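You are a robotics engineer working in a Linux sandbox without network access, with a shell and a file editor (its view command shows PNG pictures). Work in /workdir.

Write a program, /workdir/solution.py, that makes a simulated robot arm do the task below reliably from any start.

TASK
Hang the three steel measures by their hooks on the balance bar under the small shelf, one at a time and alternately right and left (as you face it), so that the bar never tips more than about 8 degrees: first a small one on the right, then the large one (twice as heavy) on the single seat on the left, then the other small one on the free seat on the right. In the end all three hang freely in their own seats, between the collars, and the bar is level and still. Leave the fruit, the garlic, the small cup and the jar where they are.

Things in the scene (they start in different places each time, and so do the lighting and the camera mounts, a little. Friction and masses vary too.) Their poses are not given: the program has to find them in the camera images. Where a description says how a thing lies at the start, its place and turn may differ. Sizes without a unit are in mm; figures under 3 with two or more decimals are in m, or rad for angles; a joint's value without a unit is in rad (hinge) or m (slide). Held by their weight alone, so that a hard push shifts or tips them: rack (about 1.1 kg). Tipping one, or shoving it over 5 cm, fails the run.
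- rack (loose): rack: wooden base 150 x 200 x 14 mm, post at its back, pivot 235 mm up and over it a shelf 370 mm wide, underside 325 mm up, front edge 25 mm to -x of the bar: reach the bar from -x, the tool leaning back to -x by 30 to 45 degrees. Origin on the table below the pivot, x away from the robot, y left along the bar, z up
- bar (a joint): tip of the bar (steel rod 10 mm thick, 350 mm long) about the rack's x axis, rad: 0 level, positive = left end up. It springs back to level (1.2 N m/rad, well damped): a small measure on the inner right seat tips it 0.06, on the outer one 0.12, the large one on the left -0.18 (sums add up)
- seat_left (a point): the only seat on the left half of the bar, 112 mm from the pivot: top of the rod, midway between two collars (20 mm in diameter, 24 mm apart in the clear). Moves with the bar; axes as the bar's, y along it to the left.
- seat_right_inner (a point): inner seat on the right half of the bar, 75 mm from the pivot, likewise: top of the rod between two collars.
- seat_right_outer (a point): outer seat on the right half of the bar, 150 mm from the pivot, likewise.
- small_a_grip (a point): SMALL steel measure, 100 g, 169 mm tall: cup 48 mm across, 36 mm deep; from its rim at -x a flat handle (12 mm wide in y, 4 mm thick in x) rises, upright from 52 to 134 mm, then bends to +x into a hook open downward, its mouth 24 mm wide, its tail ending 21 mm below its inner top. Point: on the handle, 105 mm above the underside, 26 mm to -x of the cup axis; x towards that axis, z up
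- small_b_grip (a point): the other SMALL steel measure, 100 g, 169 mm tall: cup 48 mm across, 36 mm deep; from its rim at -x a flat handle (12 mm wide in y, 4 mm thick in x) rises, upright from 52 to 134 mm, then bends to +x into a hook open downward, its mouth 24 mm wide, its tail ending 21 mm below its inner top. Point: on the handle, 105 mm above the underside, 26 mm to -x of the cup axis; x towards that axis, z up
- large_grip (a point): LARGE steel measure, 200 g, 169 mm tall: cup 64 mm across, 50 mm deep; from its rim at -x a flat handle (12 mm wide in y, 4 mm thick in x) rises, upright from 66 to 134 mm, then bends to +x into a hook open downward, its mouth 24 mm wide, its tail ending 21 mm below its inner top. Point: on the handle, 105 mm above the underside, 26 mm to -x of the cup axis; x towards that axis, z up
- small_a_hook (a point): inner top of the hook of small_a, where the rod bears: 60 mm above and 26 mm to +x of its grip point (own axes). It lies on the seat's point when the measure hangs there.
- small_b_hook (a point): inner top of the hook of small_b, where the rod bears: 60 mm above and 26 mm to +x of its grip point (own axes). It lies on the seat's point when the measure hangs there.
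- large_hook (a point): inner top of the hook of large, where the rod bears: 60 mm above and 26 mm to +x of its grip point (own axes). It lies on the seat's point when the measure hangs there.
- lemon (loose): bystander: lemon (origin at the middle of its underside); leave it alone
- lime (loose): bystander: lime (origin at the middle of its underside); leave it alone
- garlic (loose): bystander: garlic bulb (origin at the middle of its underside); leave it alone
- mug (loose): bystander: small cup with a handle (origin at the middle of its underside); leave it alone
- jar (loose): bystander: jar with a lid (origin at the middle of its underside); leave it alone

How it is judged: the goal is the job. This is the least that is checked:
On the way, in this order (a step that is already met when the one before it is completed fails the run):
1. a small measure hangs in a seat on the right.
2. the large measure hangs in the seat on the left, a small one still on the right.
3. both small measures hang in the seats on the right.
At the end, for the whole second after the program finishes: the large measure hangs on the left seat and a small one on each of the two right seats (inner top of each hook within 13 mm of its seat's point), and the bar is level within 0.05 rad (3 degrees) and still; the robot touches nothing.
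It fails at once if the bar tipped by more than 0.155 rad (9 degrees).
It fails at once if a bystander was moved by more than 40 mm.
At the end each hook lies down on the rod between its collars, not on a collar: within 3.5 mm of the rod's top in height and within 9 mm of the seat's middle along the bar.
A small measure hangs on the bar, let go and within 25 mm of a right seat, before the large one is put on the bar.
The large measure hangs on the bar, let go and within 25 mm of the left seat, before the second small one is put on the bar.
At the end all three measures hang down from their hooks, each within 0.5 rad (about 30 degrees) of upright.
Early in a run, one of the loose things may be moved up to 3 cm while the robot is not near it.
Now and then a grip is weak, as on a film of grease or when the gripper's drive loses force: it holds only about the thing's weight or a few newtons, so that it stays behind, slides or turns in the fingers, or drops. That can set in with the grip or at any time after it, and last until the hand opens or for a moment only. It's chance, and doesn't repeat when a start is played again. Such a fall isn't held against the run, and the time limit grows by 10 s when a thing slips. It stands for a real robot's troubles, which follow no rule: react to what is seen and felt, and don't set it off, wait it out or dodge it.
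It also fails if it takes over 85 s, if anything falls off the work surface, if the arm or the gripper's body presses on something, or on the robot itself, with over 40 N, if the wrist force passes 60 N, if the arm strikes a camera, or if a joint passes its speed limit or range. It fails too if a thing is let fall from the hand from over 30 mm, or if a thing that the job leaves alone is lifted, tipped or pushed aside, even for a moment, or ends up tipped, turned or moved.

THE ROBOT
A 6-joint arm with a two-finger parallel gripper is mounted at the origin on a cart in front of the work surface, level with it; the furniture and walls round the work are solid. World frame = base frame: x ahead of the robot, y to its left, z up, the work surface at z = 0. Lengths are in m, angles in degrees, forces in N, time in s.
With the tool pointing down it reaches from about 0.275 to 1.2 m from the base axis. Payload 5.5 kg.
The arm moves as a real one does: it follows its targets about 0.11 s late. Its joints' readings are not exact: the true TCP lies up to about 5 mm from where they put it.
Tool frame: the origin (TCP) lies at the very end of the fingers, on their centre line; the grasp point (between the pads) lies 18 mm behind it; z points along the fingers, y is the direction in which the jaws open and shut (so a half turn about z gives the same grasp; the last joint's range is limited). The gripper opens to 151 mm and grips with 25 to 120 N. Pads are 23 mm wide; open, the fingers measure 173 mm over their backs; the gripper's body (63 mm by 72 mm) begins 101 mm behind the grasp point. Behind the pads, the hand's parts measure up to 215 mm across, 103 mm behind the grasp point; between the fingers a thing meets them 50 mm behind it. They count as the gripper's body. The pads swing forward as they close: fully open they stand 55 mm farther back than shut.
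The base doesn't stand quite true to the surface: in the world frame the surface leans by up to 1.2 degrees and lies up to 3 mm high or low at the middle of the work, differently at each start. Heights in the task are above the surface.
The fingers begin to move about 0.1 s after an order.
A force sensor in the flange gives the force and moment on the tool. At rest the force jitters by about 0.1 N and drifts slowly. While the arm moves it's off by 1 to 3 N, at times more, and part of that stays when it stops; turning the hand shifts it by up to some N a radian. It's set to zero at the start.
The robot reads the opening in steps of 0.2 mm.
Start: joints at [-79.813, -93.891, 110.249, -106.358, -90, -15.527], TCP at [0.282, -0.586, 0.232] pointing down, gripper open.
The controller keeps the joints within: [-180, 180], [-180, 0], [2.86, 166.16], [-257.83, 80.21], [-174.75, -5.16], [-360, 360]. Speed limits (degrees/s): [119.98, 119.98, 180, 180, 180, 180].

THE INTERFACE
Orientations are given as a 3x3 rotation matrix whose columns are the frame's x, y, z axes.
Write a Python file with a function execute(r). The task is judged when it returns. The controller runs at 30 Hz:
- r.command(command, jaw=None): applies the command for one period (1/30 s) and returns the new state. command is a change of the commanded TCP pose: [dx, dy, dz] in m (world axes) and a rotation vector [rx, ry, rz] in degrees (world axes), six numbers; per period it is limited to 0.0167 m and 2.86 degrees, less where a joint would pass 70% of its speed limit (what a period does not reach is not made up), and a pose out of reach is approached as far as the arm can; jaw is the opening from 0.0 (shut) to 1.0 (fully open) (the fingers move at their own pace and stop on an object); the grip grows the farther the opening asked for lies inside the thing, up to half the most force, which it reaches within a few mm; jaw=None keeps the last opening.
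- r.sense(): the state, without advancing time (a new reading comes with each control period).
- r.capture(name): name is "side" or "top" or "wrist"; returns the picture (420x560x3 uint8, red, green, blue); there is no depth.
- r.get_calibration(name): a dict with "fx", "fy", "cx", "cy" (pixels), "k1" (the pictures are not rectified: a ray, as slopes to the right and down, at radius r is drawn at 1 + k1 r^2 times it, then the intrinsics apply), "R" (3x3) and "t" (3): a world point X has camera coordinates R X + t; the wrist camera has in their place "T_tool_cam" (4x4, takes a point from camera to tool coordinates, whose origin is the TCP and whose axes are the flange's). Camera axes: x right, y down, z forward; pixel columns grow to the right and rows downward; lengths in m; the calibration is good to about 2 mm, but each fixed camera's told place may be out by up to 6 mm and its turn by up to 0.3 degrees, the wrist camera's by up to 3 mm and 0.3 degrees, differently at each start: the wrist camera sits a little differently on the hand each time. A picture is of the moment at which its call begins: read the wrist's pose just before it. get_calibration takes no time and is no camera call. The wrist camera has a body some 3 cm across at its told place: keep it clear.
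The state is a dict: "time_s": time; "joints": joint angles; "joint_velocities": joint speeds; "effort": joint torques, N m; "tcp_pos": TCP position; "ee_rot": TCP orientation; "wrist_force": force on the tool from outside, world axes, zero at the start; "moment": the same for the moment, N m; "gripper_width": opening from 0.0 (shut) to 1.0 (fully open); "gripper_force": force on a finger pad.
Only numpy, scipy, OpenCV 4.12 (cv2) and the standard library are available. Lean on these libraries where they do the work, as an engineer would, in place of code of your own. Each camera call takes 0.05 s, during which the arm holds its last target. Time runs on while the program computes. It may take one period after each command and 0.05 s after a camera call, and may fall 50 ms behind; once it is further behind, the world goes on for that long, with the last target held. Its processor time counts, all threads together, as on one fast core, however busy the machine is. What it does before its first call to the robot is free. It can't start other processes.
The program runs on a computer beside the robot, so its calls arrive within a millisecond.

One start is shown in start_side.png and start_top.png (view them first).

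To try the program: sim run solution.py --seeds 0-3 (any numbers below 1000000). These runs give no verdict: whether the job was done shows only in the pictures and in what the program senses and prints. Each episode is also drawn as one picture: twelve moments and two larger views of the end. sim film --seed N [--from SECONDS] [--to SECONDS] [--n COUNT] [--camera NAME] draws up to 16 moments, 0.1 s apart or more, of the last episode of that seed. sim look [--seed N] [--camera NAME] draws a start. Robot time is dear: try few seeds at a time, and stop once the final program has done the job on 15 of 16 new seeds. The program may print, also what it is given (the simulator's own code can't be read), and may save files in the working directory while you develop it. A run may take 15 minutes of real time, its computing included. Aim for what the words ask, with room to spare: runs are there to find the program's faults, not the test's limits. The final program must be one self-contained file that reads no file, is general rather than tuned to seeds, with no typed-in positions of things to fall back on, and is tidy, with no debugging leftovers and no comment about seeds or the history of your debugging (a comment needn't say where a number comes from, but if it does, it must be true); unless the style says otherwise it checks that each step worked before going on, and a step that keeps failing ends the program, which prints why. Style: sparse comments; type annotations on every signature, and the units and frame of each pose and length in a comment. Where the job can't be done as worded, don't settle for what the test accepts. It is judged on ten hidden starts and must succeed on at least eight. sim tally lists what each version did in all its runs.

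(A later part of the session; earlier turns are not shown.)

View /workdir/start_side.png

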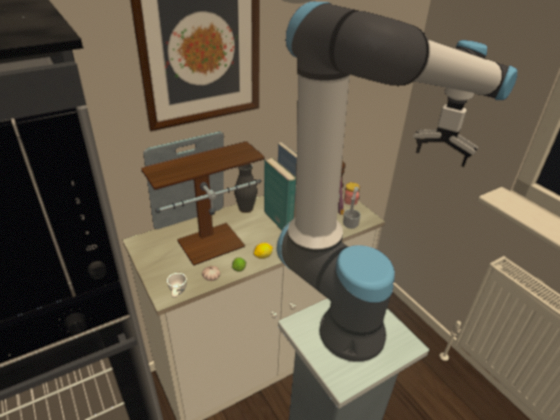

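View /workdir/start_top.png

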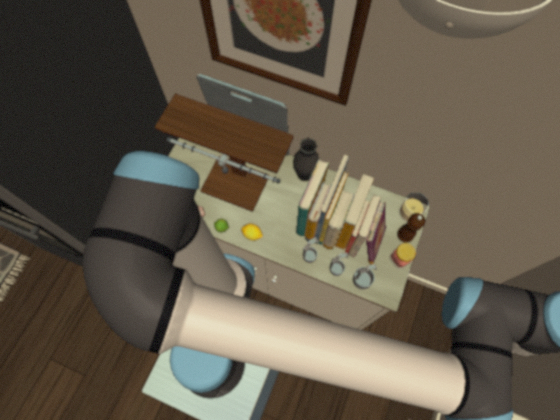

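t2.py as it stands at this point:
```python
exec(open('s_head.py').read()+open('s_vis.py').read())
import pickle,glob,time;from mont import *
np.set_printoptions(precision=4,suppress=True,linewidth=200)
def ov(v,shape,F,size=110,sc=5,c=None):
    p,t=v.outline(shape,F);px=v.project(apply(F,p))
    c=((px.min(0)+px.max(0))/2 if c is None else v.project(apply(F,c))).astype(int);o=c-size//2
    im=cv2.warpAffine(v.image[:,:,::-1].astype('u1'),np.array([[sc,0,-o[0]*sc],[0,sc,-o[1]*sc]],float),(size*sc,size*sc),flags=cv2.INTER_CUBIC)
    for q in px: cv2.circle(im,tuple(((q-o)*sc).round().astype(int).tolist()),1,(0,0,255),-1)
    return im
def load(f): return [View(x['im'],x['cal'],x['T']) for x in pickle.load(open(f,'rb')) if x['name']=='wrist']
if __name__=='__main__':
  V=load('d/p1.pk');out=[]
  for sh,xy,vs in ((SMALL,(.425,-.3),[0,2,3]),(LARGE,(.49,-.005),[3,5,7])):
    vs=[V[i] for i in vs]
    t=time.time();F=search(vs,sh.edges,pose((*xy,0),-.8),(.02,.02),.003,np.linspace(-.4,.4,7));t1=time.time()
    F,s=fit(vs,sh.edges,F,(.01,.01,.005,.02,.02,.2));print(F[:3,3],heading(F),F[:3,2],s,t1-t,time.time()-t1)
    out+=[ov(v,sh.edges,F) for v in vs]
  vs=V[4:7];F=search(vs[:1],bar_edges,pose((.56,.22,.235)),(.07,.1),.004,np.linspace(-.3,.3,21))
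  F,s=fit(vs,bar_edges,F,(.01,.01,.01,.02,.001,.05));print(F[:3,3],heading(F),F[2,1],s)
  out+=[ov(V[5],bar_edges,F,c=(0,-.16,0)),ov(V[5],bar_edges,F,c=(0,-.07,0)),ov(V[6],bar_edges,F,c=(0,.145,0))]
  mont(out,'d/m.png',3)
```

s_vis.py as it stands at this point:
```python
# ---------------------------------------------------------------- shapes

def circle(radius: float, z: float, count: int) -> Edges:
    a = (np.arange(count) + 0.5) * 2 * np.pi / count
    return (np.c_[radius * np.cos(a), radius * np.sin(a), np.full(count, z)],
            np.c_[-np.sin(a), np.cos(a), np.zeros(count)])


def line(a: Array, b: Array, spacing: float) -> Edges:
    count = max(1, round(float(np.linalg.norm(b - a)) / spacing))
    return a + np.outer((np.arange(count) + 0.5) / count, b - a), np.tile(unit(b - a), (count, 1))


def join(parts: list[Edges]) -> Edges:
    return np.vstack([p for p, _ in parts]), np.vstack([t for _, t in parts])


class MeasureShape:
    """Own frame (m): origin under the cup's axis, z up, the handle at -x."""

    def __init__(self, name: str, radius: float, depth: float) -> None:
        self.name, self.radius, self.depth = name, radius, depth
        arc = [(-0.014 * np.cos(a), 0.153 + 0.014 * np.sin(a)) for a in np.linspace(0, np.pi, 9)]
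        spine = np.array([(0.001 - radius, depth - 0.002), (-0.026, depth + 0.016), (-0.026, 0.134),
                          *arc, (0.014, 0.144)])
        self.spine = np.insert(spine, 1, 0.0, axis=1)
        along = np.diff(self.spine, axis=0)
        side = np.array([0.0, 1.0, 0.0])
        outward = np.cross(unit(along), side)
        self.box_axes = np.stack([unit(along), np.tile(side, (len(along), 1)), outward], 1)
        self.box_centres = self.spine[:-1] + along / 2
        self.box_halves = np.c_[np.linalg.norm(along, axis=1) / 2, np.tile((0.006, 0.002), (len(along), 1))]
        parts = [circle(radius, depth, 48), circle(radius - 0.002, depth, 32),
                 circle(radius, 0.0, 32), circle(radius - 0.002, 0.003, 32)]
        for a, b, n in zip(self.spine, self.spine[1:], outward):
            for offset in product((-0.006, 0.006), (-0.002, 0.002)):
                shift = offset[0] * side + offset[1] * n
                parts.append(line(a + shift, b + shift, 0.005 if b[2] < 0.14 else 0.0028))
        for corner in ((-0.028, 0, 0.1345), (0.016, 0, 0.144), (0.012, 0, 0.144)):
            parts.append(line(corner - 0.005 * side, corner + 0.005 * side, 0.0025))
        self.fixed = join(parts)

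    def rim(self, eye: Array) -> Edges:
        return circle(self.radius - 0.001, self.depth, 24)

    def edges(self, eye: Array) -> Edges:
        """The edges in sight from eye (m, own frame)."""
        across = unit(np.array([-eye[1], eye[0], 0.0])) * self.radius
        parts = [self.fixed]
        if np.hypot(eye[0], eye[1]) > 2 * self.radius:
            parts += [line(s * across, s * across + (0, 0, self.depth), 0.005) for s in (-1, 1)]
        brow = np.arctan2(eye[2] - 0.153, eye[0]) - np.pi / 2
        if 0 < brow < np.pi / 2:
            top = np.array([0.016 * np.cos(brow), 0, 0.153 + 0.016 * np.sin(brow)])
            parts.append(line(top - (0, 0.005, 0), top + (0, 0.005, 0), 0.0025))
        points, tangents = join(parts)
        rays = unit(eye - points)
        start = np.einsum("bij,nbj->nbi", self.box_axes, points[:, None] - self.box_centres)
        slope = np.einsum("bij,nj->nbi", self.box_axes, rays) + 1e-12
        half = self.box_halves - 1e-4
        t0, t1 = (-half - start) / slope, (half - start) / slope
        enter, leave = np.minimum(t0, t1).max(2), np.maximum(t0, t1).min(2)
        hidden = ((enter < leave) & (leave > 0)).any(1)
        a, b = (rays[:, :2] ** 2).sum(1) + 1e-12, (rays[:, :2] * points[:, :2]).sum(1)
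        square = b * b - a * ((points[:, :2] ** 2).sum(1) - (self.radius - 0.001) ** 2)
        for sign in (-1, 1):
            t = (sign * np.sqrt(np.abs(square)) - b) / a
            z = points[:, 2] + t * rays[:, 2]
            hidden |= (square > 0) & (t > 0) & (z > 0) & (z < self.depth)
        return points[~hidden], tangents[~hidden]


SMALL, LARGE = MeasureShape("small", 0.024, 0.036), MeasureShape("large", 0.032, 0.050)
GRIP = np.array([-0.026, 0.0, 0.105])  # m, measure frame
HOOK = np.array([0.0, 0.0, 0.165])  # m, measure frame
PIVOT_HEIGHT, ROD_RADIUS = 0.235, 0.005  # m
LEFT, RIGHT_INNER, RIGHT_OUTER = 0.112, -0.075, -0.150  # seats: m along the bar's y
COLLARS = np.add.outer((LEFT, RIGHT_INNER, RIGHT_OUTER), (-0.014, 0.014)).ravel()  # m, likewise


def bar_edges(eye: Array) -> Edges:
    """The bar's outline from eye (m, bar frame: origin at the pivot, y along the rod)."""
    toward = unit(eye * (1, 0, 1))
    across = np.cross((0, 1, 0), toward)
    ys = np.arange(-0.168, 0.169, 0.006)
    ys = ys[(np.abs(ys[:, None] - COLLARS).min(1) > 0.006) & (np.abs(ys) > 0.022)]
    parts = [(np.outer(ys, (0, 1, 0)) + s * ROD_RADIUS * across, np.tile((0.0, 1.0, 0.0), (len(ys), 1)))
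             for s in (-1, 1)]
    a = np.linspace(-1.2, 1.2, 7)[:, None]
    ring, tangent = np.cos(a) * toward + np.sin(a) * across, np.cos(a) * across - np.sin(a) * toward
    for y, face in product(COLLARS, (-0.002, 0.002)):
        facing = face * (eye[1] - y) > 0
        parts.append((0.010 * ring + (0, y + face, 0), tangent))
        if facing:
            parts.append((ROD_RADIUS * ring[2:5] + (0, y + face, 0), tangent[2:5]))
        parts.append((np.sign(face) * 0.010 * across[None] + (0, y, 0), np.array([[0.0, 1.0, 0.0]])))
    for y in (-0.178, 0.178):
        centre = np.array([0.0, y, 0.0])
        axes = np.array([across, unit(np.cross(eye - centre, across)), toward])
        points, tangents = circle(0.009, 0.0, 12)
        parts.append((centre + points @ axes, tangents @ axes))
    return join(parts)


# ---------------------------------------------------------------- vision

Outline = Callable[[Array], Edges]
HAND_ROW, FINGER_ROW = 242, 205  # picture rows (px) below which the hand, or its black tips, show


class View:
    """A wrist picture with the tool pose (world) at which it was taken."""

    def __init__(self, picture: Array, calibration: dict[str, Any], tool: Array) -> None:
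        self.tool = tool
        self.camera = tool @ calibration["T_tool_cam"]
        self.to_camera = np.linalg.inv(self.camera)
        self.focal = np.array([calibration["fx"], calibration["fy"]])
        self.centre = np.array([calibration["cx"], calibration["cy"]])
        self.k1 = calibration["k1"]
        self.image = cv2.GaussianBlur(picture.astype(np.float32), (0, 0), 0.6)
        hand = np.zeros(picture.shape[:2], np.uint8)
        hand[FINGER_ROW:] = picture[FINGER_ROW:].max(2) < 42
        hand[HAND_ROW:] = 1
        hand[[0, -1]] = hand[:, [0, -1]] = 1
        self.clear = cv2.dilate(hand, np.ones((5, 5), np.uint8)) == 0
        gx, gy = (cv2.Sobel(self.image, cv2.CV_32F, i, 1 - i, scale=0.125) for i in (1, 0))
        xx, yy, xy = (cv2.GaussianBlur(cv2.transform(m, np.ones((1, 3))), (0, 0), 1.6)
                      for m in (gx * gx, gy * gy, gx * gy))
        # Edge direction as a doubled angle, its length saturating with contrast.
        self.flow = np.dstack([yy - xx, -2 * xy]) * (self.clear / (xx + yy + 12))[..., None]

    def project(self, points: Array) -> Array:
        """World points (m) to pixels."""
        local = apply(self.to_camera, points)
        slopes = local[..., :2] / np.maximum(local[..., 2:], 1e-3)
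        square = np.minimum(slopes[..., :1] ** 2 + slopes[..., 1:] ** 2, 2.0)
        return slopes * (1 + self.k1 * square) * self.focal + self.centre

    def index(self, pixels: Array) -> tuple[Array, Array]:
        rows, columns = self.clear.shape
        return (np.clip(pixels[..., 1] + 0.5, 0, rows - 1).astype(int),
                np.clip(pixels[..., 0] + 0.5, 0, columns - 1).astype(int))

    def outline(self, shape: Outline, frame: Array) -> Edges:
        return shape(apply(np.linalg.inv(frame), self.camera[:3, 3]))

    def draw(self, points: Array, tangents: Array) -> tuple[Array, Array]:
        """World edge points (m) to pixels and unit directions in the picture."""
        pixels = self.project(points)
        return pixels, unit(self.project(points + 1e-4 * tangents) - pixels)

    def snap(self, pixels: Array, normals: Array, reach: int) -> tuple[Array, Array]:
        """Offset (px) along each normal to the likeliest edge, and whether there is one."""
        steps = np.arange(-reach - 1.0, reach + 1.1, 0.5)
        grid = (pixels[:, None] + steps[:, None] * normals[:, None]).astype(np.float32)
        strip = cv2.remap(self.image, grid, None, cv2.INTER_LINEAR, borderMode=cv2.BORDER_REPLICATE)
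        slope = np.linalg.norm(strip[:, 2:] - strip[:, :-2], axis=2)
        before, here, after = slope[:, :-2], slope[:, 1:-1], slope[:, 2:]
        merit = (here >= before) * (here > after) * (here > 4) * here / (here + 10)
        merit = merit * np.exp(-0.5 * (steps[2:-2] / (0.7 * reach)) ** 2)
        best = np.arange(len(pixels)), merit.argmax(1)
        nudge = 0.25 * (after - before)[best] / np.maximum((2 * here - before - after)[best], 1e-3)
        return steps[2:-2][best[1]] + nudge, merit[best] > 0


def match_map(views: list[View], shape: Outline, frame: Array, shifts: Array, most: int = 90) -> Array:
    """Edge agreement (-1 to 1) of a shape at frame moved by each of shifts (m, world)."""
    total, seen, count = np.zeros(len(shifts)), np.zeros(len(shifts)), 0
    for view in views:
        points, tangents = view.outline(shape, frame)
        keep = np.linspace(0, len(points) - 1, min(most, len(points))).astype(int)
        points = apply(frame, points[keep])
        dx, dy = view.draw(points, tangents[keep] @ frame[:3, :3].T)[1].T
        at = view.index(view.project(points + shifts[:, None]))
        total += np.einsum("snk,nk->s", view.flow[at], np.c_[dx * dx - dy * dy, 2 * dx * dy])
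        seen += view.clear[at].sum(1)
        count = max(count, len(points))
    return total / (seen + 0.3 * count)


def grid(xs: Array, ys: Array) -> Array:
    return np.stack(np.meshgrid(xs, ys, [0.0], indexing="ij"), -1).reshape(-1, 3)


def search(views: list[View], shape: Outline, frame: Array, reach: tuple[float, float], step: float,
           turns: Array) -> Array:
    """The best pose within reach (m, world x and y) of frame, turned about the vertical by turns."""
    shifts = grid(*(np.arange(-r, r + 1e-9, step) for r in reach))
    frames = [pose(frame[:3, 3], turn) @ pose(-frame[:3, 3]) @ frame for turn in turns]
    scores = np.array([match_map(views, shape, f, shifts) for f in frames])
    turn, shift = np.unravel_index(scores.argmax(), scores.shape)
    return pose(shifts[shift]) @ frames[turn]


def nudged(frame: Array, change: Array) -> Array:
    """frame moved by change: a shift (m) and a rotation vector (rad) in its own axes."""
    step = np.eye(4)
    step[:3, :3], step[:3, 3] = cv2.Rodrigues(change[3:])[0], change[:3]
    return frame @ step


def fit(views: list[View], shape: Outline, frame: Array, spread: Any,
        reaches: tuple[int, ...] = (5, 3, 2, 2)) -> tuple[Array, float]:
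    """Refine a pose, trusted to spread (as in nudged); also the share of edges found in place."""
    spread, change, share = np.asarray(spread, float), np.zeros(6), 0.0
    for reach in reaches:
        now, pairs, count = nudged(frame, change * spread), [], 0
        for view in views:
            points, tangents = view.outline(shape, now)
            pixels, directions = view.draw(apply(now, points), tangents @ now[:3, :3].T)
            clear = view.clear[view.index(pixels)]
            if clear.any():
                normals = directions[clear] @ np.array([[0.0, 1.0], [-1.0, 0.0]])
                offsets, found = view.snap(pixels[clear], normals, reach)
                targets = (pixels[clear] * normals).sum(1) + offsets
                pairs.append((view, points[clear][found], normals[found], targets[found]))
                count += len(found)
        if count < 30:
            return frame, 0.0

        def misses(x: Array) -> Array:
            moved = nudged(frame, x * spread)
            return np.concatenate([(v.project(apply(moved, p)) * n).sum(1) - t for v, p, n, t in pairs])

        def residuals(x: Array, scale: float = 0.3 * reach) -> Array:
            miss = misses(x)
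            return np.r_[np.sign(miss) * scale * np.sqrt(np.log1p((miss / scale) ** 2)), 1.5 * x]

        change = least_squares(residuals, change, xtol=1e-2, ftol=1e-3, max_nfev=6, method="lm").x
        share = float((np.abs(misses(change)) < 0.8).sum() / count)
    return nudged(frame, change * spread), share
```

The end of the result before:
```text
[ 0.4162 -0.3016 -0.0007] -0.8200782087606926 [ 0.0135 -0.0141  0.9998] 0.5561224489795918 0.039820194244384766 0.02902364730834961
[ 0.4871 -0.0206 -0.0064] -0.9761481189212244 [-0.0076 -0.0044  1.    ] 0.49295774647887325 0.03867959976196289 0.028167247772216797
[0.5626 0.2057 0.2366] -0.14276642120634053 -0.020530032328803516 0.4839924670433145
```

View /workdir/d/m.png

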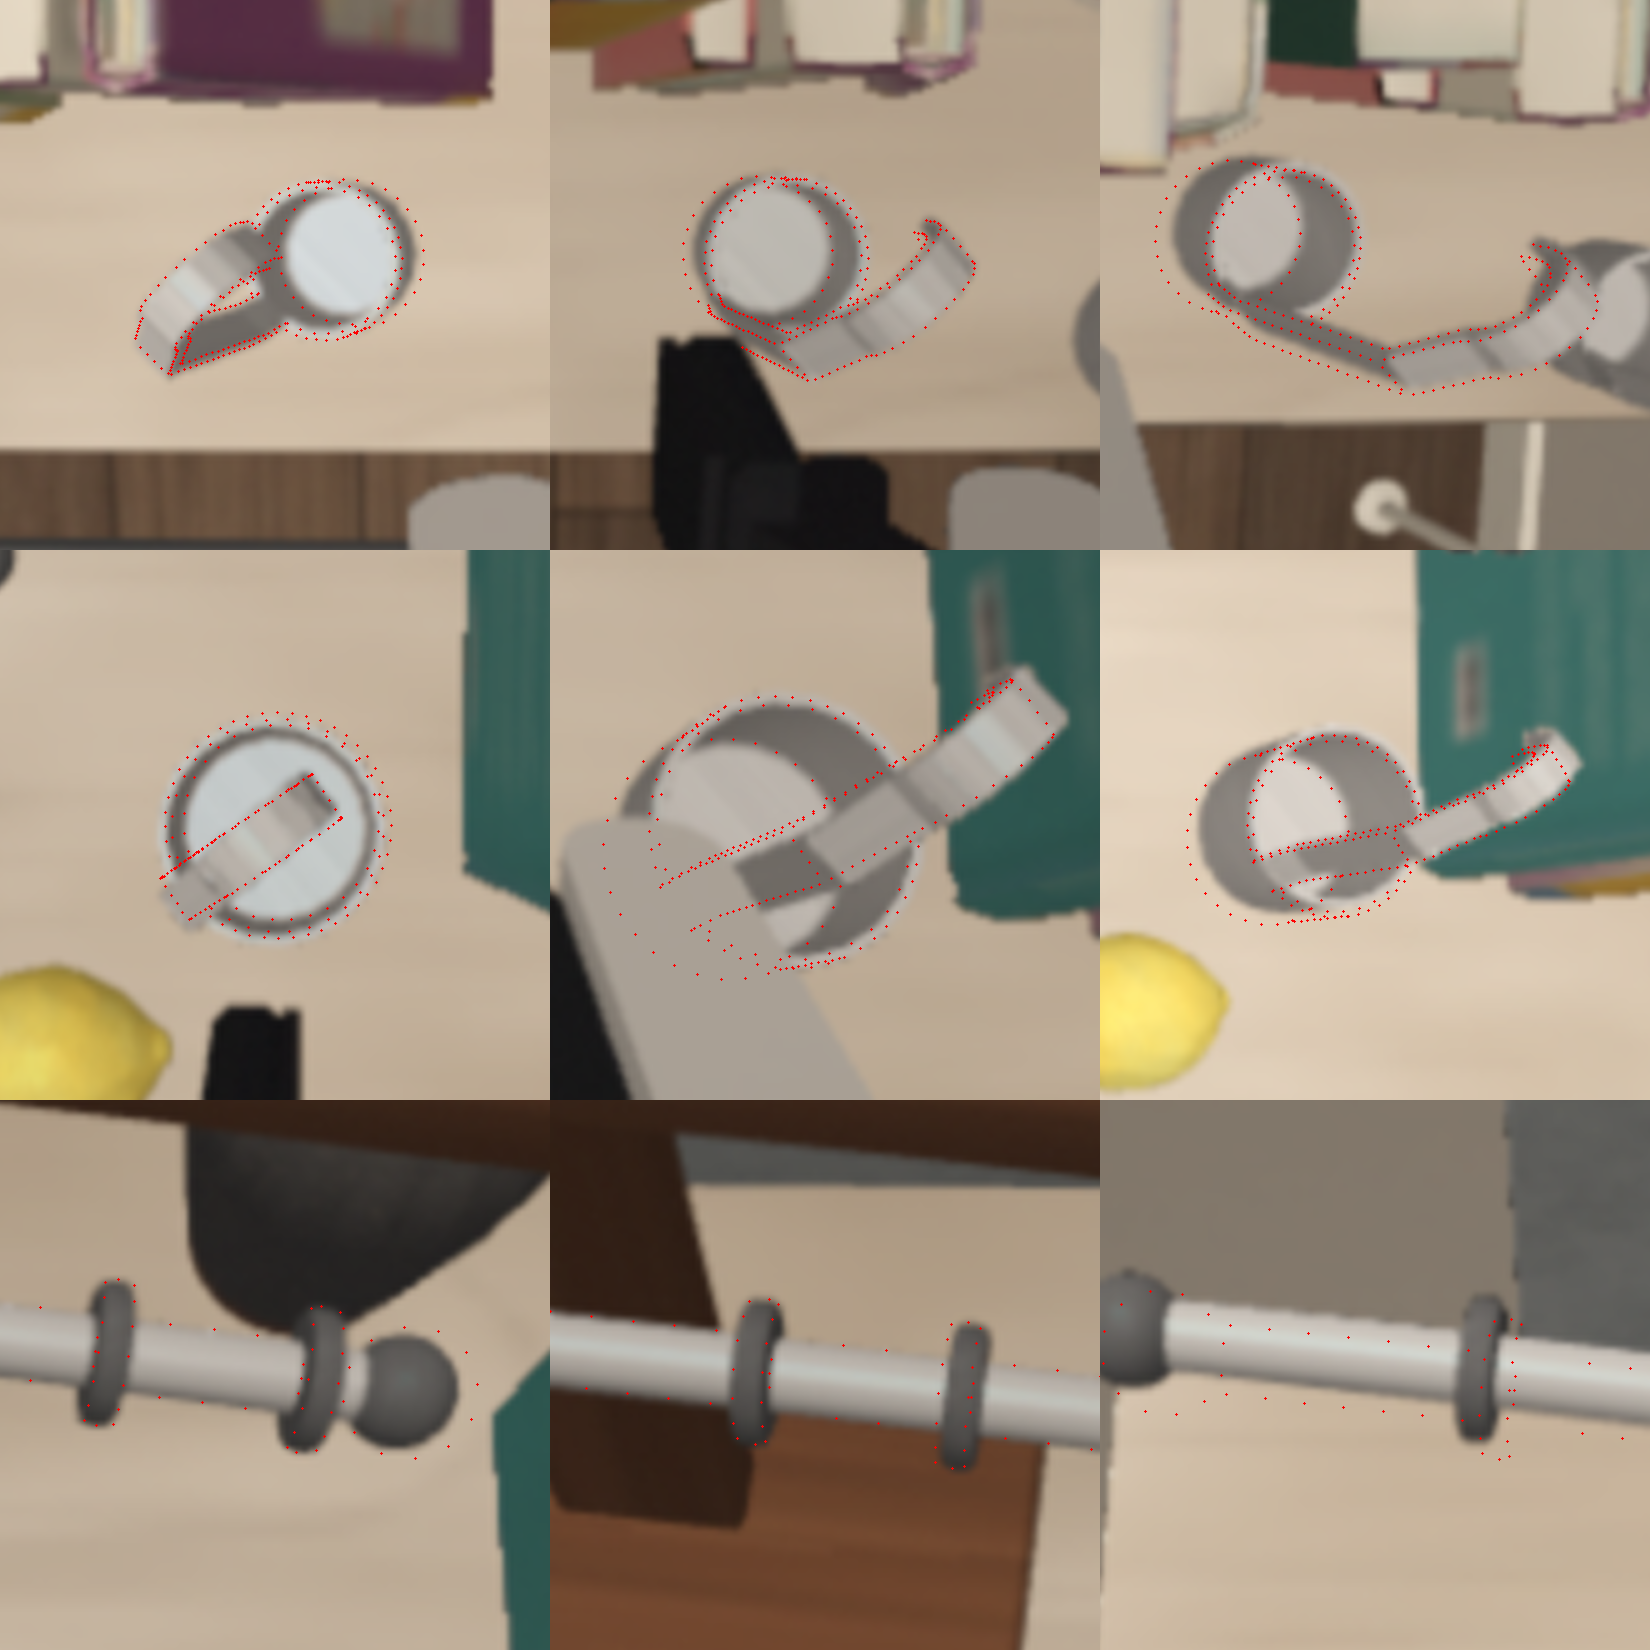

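```bash
cd /workdir; python3 - <<'E'
s=open('s_vis.py').read()
s=s.replace("""radius: float, depth: float) -> None:
        self.name, self.radius, self.depth = name, radius, depth
""","""radius: float, depth: float, foot: float) -> None:
        self.name, self.radius, self.depth, self.foot = name, radius, depth, foot
""")
s=s.replace("circle(radius, 0.0, 32), circle(radius - 0.002, 0.003, 32)]","circle(foot, 0.0, 32), circle(foot - 0.0015, 0.002, 32)]")
s=s.replace("""* self.radius
        parts = [self.fixed]""","""
        parts = [self.fixed]""").replace("0.0])) \n","0.0]))\n")
s=s.replace("line(s * across, s * across + (0, 0, self.depth), 0.005) for s in (-1, 1)]","line(s * self.foot * across, s * self.radius * across + (0, 0, self.depth), 0.005)\n                      for s in (-1, 1)]")
s=s.replace("""        a, b = (rays[:, :2] ** 2).sum(1) + 1e-12, (rays[:, :2] * points[:, :2]).sum(1)
        square = b * b - a * ((points[:, :2] ** 2).sum(1) - (self.radius - 0.001) ** 2)
""","""        flare = (self.radius - self.foot) / self.depth
        wall, widening = self.foot - 0.0007 + flare * points[:, 2], flare * rays[:, 2]
        a = (rays[:, :2] ** 2).sum(1) - widening ** 2 + 1e-12
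        b = (rays[:, :2] * points[:, :2]).sum(1) - wall * widening
        square = b * b - a * ((points[:, :2] ** 2).sum(1) - wall ** 2)
""")
s=s.replace('0.024, 0.036), MeasureShape("large", 0.032, 0.050)','0.024, 0.036, 0.0205), MeasureShape("large", 0.032, 0.050, 0.0275)')
s=s.replace("(-0.178, 0.178)","(-0.176, 0.176)").replace("circle(0.009, 0.0, 12)","circle(0.008, 0.0, 12)")
s=s.replace('''        self.fixed = join(parts)
''','''        self.fixed = join(parts)
''')
s+='''def find_measures(views: list[View], xs: Array, ys: Array) -> list[tuple[float, MeasureShape, Array]]:
    """Standing measures over the world grid xs by ys (m): (share of edges, shape, pose), best first."""
    found = []
    centre = np.array([xs.mean(), ys.mean(), 0.0])
    spots = grid(xs, ys)
    for shape in (SMALL, LARGE):
        scores = match_map(views, shape.rim, pose(centre), spots - centre)
        table = scores.reshape(len(xs), len(ys))
        peaks = np.flatnonzero(table == maximum_filter(table, 9))
        for peak in peaks[np.argsort(-scores[peaks])[:5]]:
            near = sorted(views, key=lambda v: np.linalg.norm(v.camera[:2, 3] - spots[peak, :2]))[:3]
            frame = search(near, shape.edges, pose(spots[peak]), (0.003, 0.003), 0.003,
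                           np.radians(np.arange(-180, 180, 15)))
            frame, share = fit(near, shape.edges, frame, (0.01, 0.01, 0.005, 0.015, 0.015, 0.2))
            found.append((share, shape, frame))
    kept: list[tuple[float, MeasureShape, Array]] = []
    for item in sorted(found, key=lambda f: -f[0]):
        if all(np.linalg.norm(item[2][:2, 3] - k[2][:2, 3]) > 0.04 for k in kept):
            kept.append(item)
    return kept


'''
open('s_vis.py','w').write(s)
E
cat > t3.py <<'E'
from t2 import *
out=[];out2=[]
for f in sorted(glob.glob('d/sv_*.pk')):
    V=load(f);t=time.time()
    K=find_measures(V[:4],np.arange(.37,.60,.003),np.arange(-.46,.12,.003));print(f,time.time()-t)
    for s,sh,F in K[:5]: print('  ',round(s,2),sh.name,F[:3,3],round(np.degrees(heading(F))),F[:2,2])
    for s,sh,F in K[:3]:
        near = sorted(V[:4], key=lambda v: np.linalg.norm(v.camera[:2, 3] - F[:2,3]))
        out.append(ov(near[1],sh.edges,F,sc=4))
    t=time.time();F=search(V[4:],bar_edges,pose((.57,.22,.235)),(.07,.1),.004,np.linspace(-.3,.3,21))
    F,s=fit(V[3:],bar_edges,F,(.01,.01,.01,.02,.001,.05),(10,6,3,2,2));print('  bar',F[:3,3],heading(F),F[2,1],s,time.time()-t)
    out2+=[ov(V[3],bar_edges,F,c=(0,-.15,0),sc=4),ov(V[4],bar_edges,F,c=(0,-.12,0),sc=4)]
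mont(out,'d/m.png',4);mont(out2,'d/m2.png',4)
E
python3 t3.py
```

View /workdir/d/m.png

View /workdir/d/m2.png

```text
d/sv_199155.pk 1.1203153133392334
   0.66 small [ 0.4143 -0.2417 -0.0046] -58 [ 0.0062 -0.0039]
   0.64 small [ 0.4171 -0.3448 -0.0044] -45 [ 0.0048 -0.0109]
   0.61 large [ 0.4138 -0.1452 -0.0047] -45 [ 0.0045 -0.0146]
   0.33 small [ 0.5934 -0.4175  0.0009] 86 [-0.0016 -0.0062]
   0.32 large [ 0.5223 -0.43    0.0019] 105 [ 0.     -0.0004]
  bar [0.564  0.196  0.2356] -0.029208772012363694 0.017444280459955705 0.5362776025236593 0.2305760383605957
d/sv_200770.pk 1.075087070465088
   0.7 small [ 0.4118 -0.2584 -0.0054] -61 [ 0.0013 -0.0123]
   0.66 large [ 0.4149 -0.3659 -0.0047] -46 [-0.0029 -0.0088]
   0.39 large [ 0.5255 -0.4227  0.0057] 105 [-0.0103  0.0008]
   0.34 small [ 0.5902 -0.4179 -0.0011] 86 [-0.0036 -0.0047]
   0.28 small [ 0.4312  0.1287 -0.008 ] 13 [-0.0067 -0.0177]
  bar [0.5543 0.2041 0.2364] 0.012957983917736556 0.01286826376107263 0.6261398176291794 0.226090669631958
d/sv_202455.pk 1.0792362689971924
   0.61 small [ 0.4187 -0.2382  0.0022] -25 [0.0163 0.0105]
   0.59 large [ 0.4186 -0.3586  0.0029] -39 [0.0153 0.0051]
   0.37 large [ 0.5229 -0.424   0.0017] 100 [0.0023 0.017 ]
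   0.34 small [ 0.5936 -0.4147  0.0001] 88 [-0.002  -0.0079]
   0.28 small [ 0.4061  0.1277 -0.0046] 5 [ 0.0052 -0.0093]
  bar [0.5435 0.2412 0.2341] -0.1452945179694247 0.0006115613436101854 0.5654761904761905 0.23640108108520508
d/sv_202889.pk 1.0574824810028076
   0.61 small [ 0.4088 -0.3818 -0.003 ] -36 [ 0.0073 -0.0143]
   0.57 large [ 0.4321 -0.1943 -0.0007] -30 [-0.0008 -0.0158]
   0.56 small [ 0.4569 -0.0164  0.0005] -12 [-0.      0.0005]
   0.39 large [ 0.5253 -0.4233  0.0004] 105 [-0.0065  0.017 ]
   0.35 small [ 0.591  -0.4149 -0.0005] 87 [-0.0007 -0.008 ]
  bar [0.5353 0.238  0.2375] -0.11811468350898191 -0.0058035996824476665 0.5952380952380952 0.23496341705322266
d/sv_217616.pk 1.0731234550476074
   0.64 small [ 0.4121 -0.1419 -0.0023] -30 [-0.0105 -0.0012]
   0.61 large [ 0.4217 -0.2661 -0.003 ] -40 [-0.0066 -0.0057]
   0.39 large [ 0.5282 -0.4243 -0.0008] 105 [0.0005 0.0047]
   0.35 small [ 0.5924 -0.4153 -0.0001] 87 [-0.0003 -0.0063]
   0.3 small [ 0.4431  0.0705 -0.0004] 15 [0.0052 0.0105]
  bar [0.5212 0.2048 0.2362] 0.1908909074933061 0.008707275438246355 0.7359050445103857 0.22243332862854004
d/sv_234956.pk 1.0893588066101074
   0.65 large [ 0.4075 -0.3347  0.005 ] -19 [ 0.0162 -0.0015]
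   0.52 small [ 0.4837 -0.035   0.0025] -9 [ 0.0096 -0.0005]
   0.38 small [ 0.4064 -0.212   0.0058] -35 [-0.0187 -0.0432]
   0.38 large [ 0.5325 -0.4201  0.0012] -152 [-0.009 -0.01 ]
   0.35 large [ 0.5981 -0.4179 -0.0011] -72 [-0.0031 -0.0035]
  bar [0.571  0.3079 0.2349] -0.03482695910096818 -0.018762524519448705 0.6229508196721312 0.2272493839263916
```

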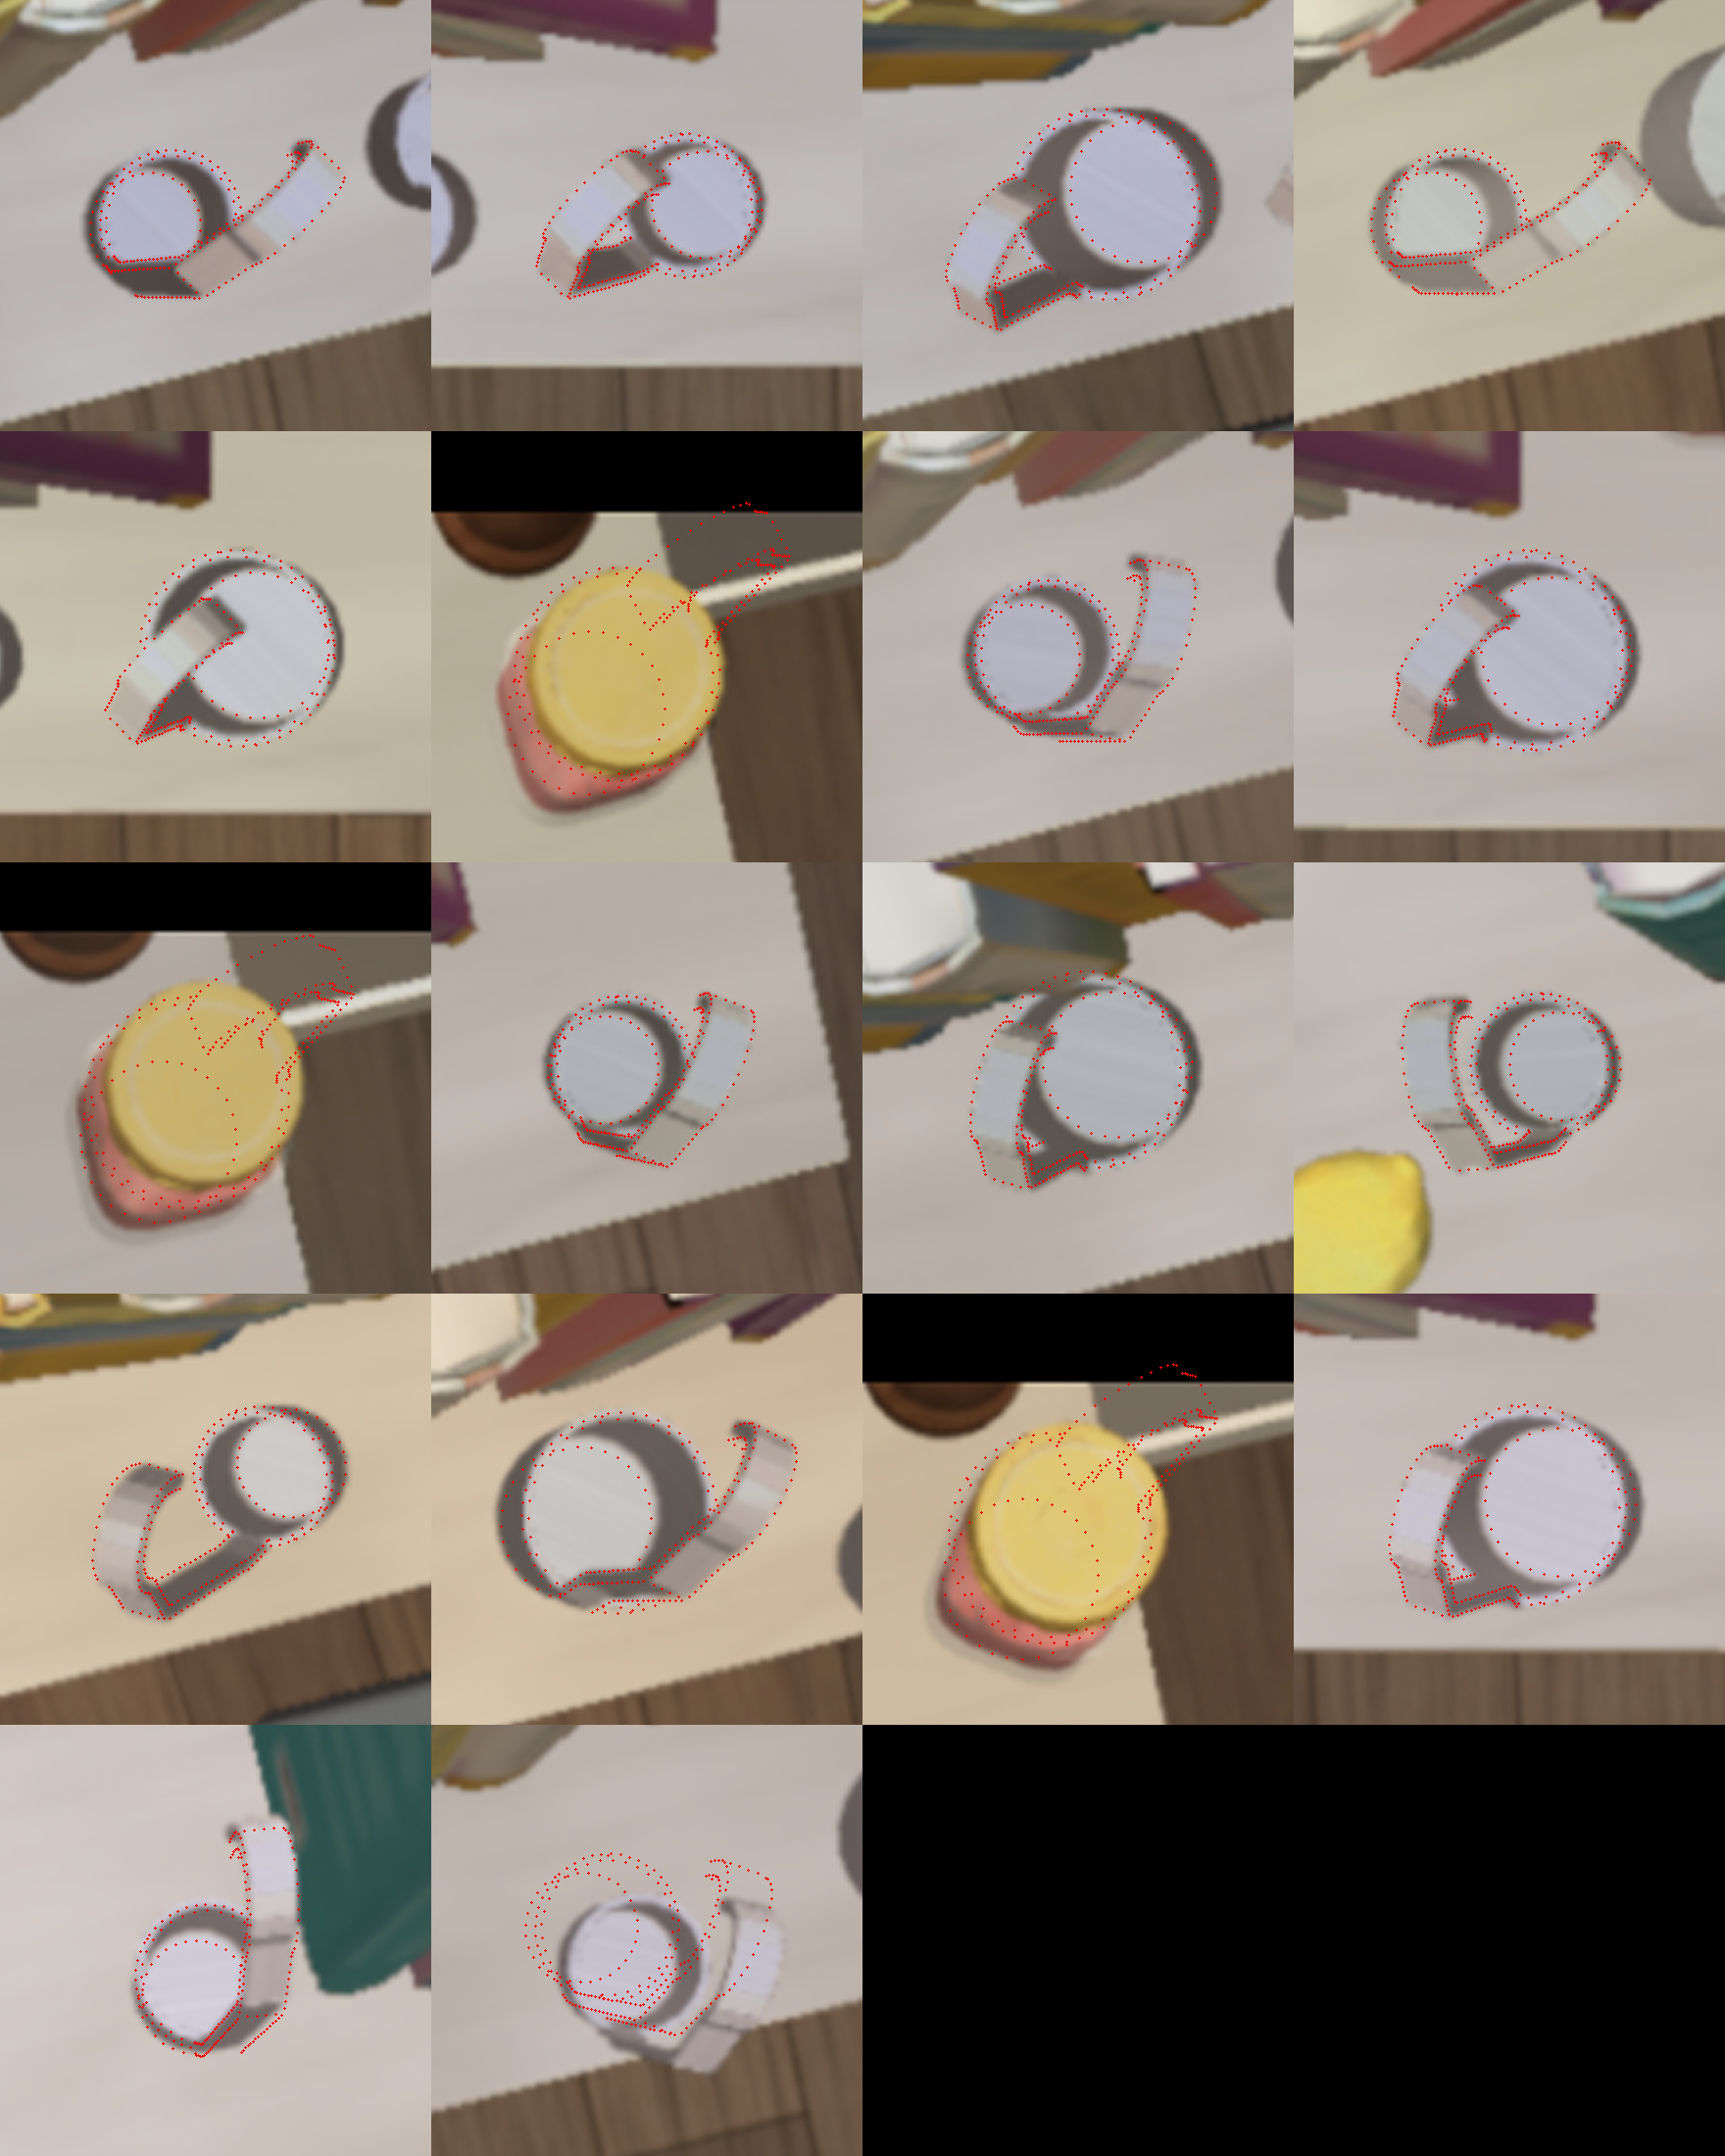

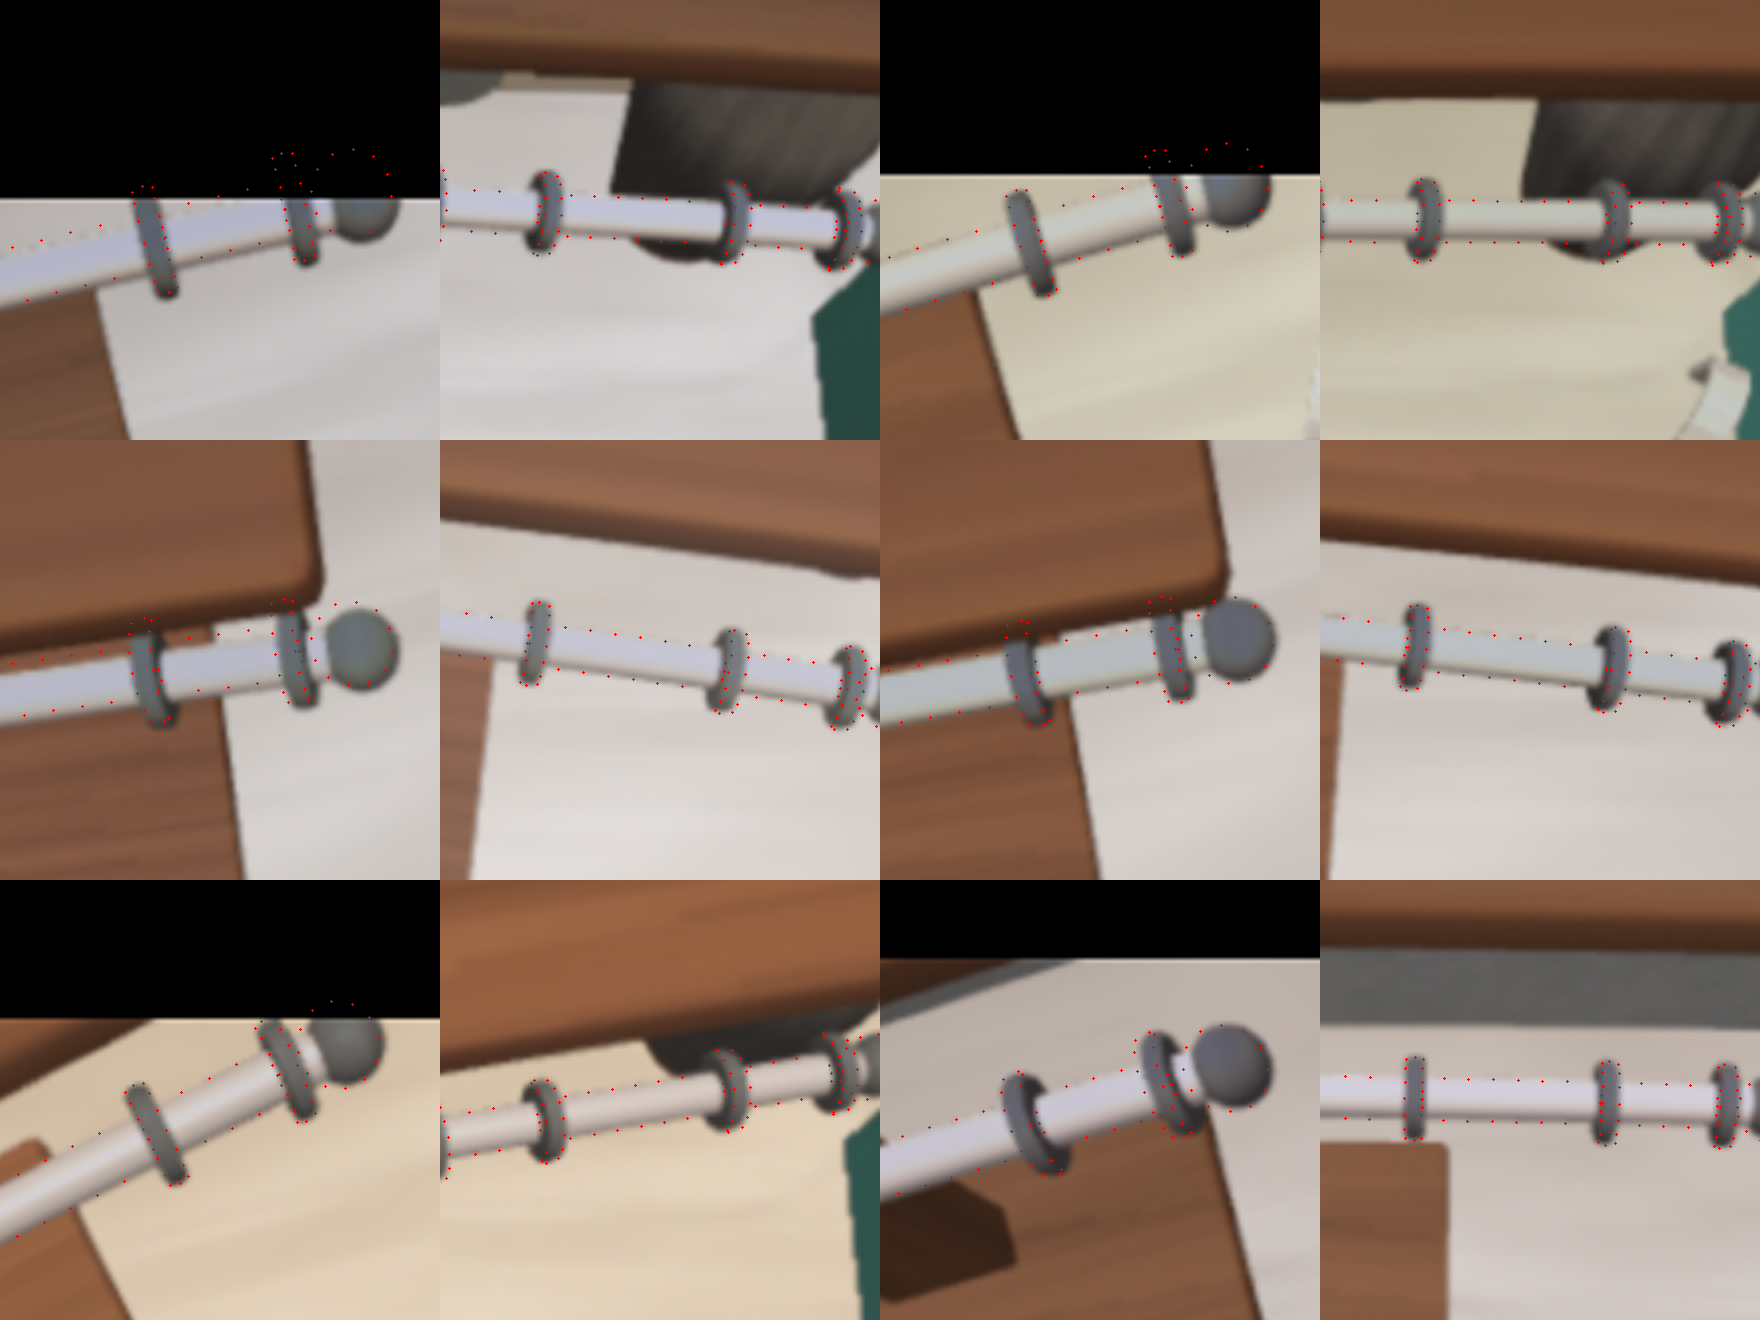

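```bash
cd /workdir; cat > t4.py <<'E'
import re
src0=open('s_head.py').read()+open('s_vis.py').read()
from t2 import *
data=[];bars=[]
for f in sorted(glob.glob('d/sv_*.pk')):
    V=load(f)
    for s,sh,F in find_measures(V[:4],np.arange(.37,.60,.003),np.arange(-.46,.12,.003)):
        if s>.55: data.append((sorted(V[:4], key=lambda v: np.linalg.norm(v.camera[:2, 3] - F[:2,3]))[:2],sh.name,F))
    F=search(V[4:],bar_edges,pose((.57,.22,.235)),(.07,.1),.004,np.linspace(-.3,.3,21))
    F,s=fit(V[4:],bar_edges,F,(.01,.01,.01,.02,.001,.05),(10,6,3,2,2));bars.append((V[4:],F))
def ev(src,bar=False):
    import types,sys
    m=types.ModuleType('m');sys.modules['m']=m;g=m.__dict__;exec(src,g)
    if bar: return np.mean([g['fit'](v,g['bar_edges'],F,(.01,.01,.01,.02,.001,.05),(3,2,2))[1] for v,F in bars])
    return np.mean([g['fit']([v],g[n.upper()].edges,F,(.01,.01,.003,.015,.015,.2),(2,2))[1] for vs,n,F in data for v in vs])
src=src0
for pat,vals,bar in [('0.036, %s)',(.0205,.02,.021,.0215,.022),0),('0.050, %s)',(.0275,.027,.028,.0285,.029),0),('foot - %s, 0.002',(.0015,.001,.002),0),(', %s, 32)]',(.002,.001,.003,.004),0),('circle(radius - %s, depth',(.002,.001,.0015,.0025),0),('circle(foot, %s, 32)',(0.0,.002,.004),0),('(%s, 0.144)]',(.014,.013,.015,.016,.018),0),('(%s - radius',(.001,0,.002,.003),0),('(-0.026, %s)',(.134,.132,.136),0),
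  ('(-%s, 0.014)).r',(.014,.0135,.0145,.015),1),(', %s)).ravel',(.014,.0135,.0145,.015),1),('%s * ring +',('0.010',.009,.0095),1),('circle(%s, 0.0, 12)',(.008,.0075,.0085),1),('(-%s, 0.176)',(.176,.175,.177,.178),1),(', %s):\n        centre',(.176,.175,.177,.178),1),('COLLARS, (-%s)',('0.002, 0.002','0.0015, 0.0015','0.0025, 0.0025'),1)]:
    assert src.count(pat%vals[0])==1,pat
    sc=[ev(src.replace(pat%vals[0],pat%v),bar) for v in vals];print(pat,vals,np.round(sc,3));src=src.replace(pat%vals[0],pat%vals[int(np.argmax(sc))])
E
python3 t4.py
```

```text
0.036, %s) (0.0205, 0.02, 0.021, 0.0215, 0.022) [0.699 0.696 0.703 0.709 0.716]
0.050, %s) (0.0275, 0.027, 0.028, 0.0285, 0.029) [0.716 0.707 0.725 0.733 0.736]
foot - %s, 0.002 (0.0015, 0.001, 0.002) [0.736 0.732 0.728]
, %s, 32)] (0.002, 0.001, 0.003, 0.004) [0.736 0.733 0.739 0.738]
circle(radius - %s, depth (0.002, 0.001, 0.0015, 0.0025) [0.739 0.738 0.722 0.753]
circle(foot, %s, 32) (0.0, 0.002, 0.004) [0.753 0.755 0.753]
(%s, 0.144)] (0.014, 0.013, 0.015, 0.016, 0.018) [0.755 0.752 0.759 0.766 0.754]
(%s - radius (0.001, 0, 0.002, 0.003) [0.766 0.763 0.762 0.759]
(-0.026, %s) (0.134, 0.132, 0.136) [0.766 0.764 0.76 ]
(-%s, 0.014)).r (0.014, 0.0135, 0.0145, 0.015) [0.685 0.649 0.707 0.726]
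, %s)).ravel (0.014, 0.0135, 0.0145, 0.015) [0.726 0.699 0.701 0.66 ]
%s * ring + ('0.010', 0.009, 0.0095) [0.726 0.737 0.727]
circle(%s, 0.0, 12) (0.008, 0.0075, 0.0085) [0.737 0.726 0.721]
(-%s, 0.176) (0.176, 0.175, 0.177, 0.178) [0.737 0.72  0.745 0.739]
, %s):
        centre (0.176, 0.175, 0.177, 0.178) [0.745 0.748 0.737 0.725]
COLLARS, (-%s) ('0.002, 0.002', '0.0015, 0.0015', '0.0025, 0.0025') [0.748 0.653 0.712]
```

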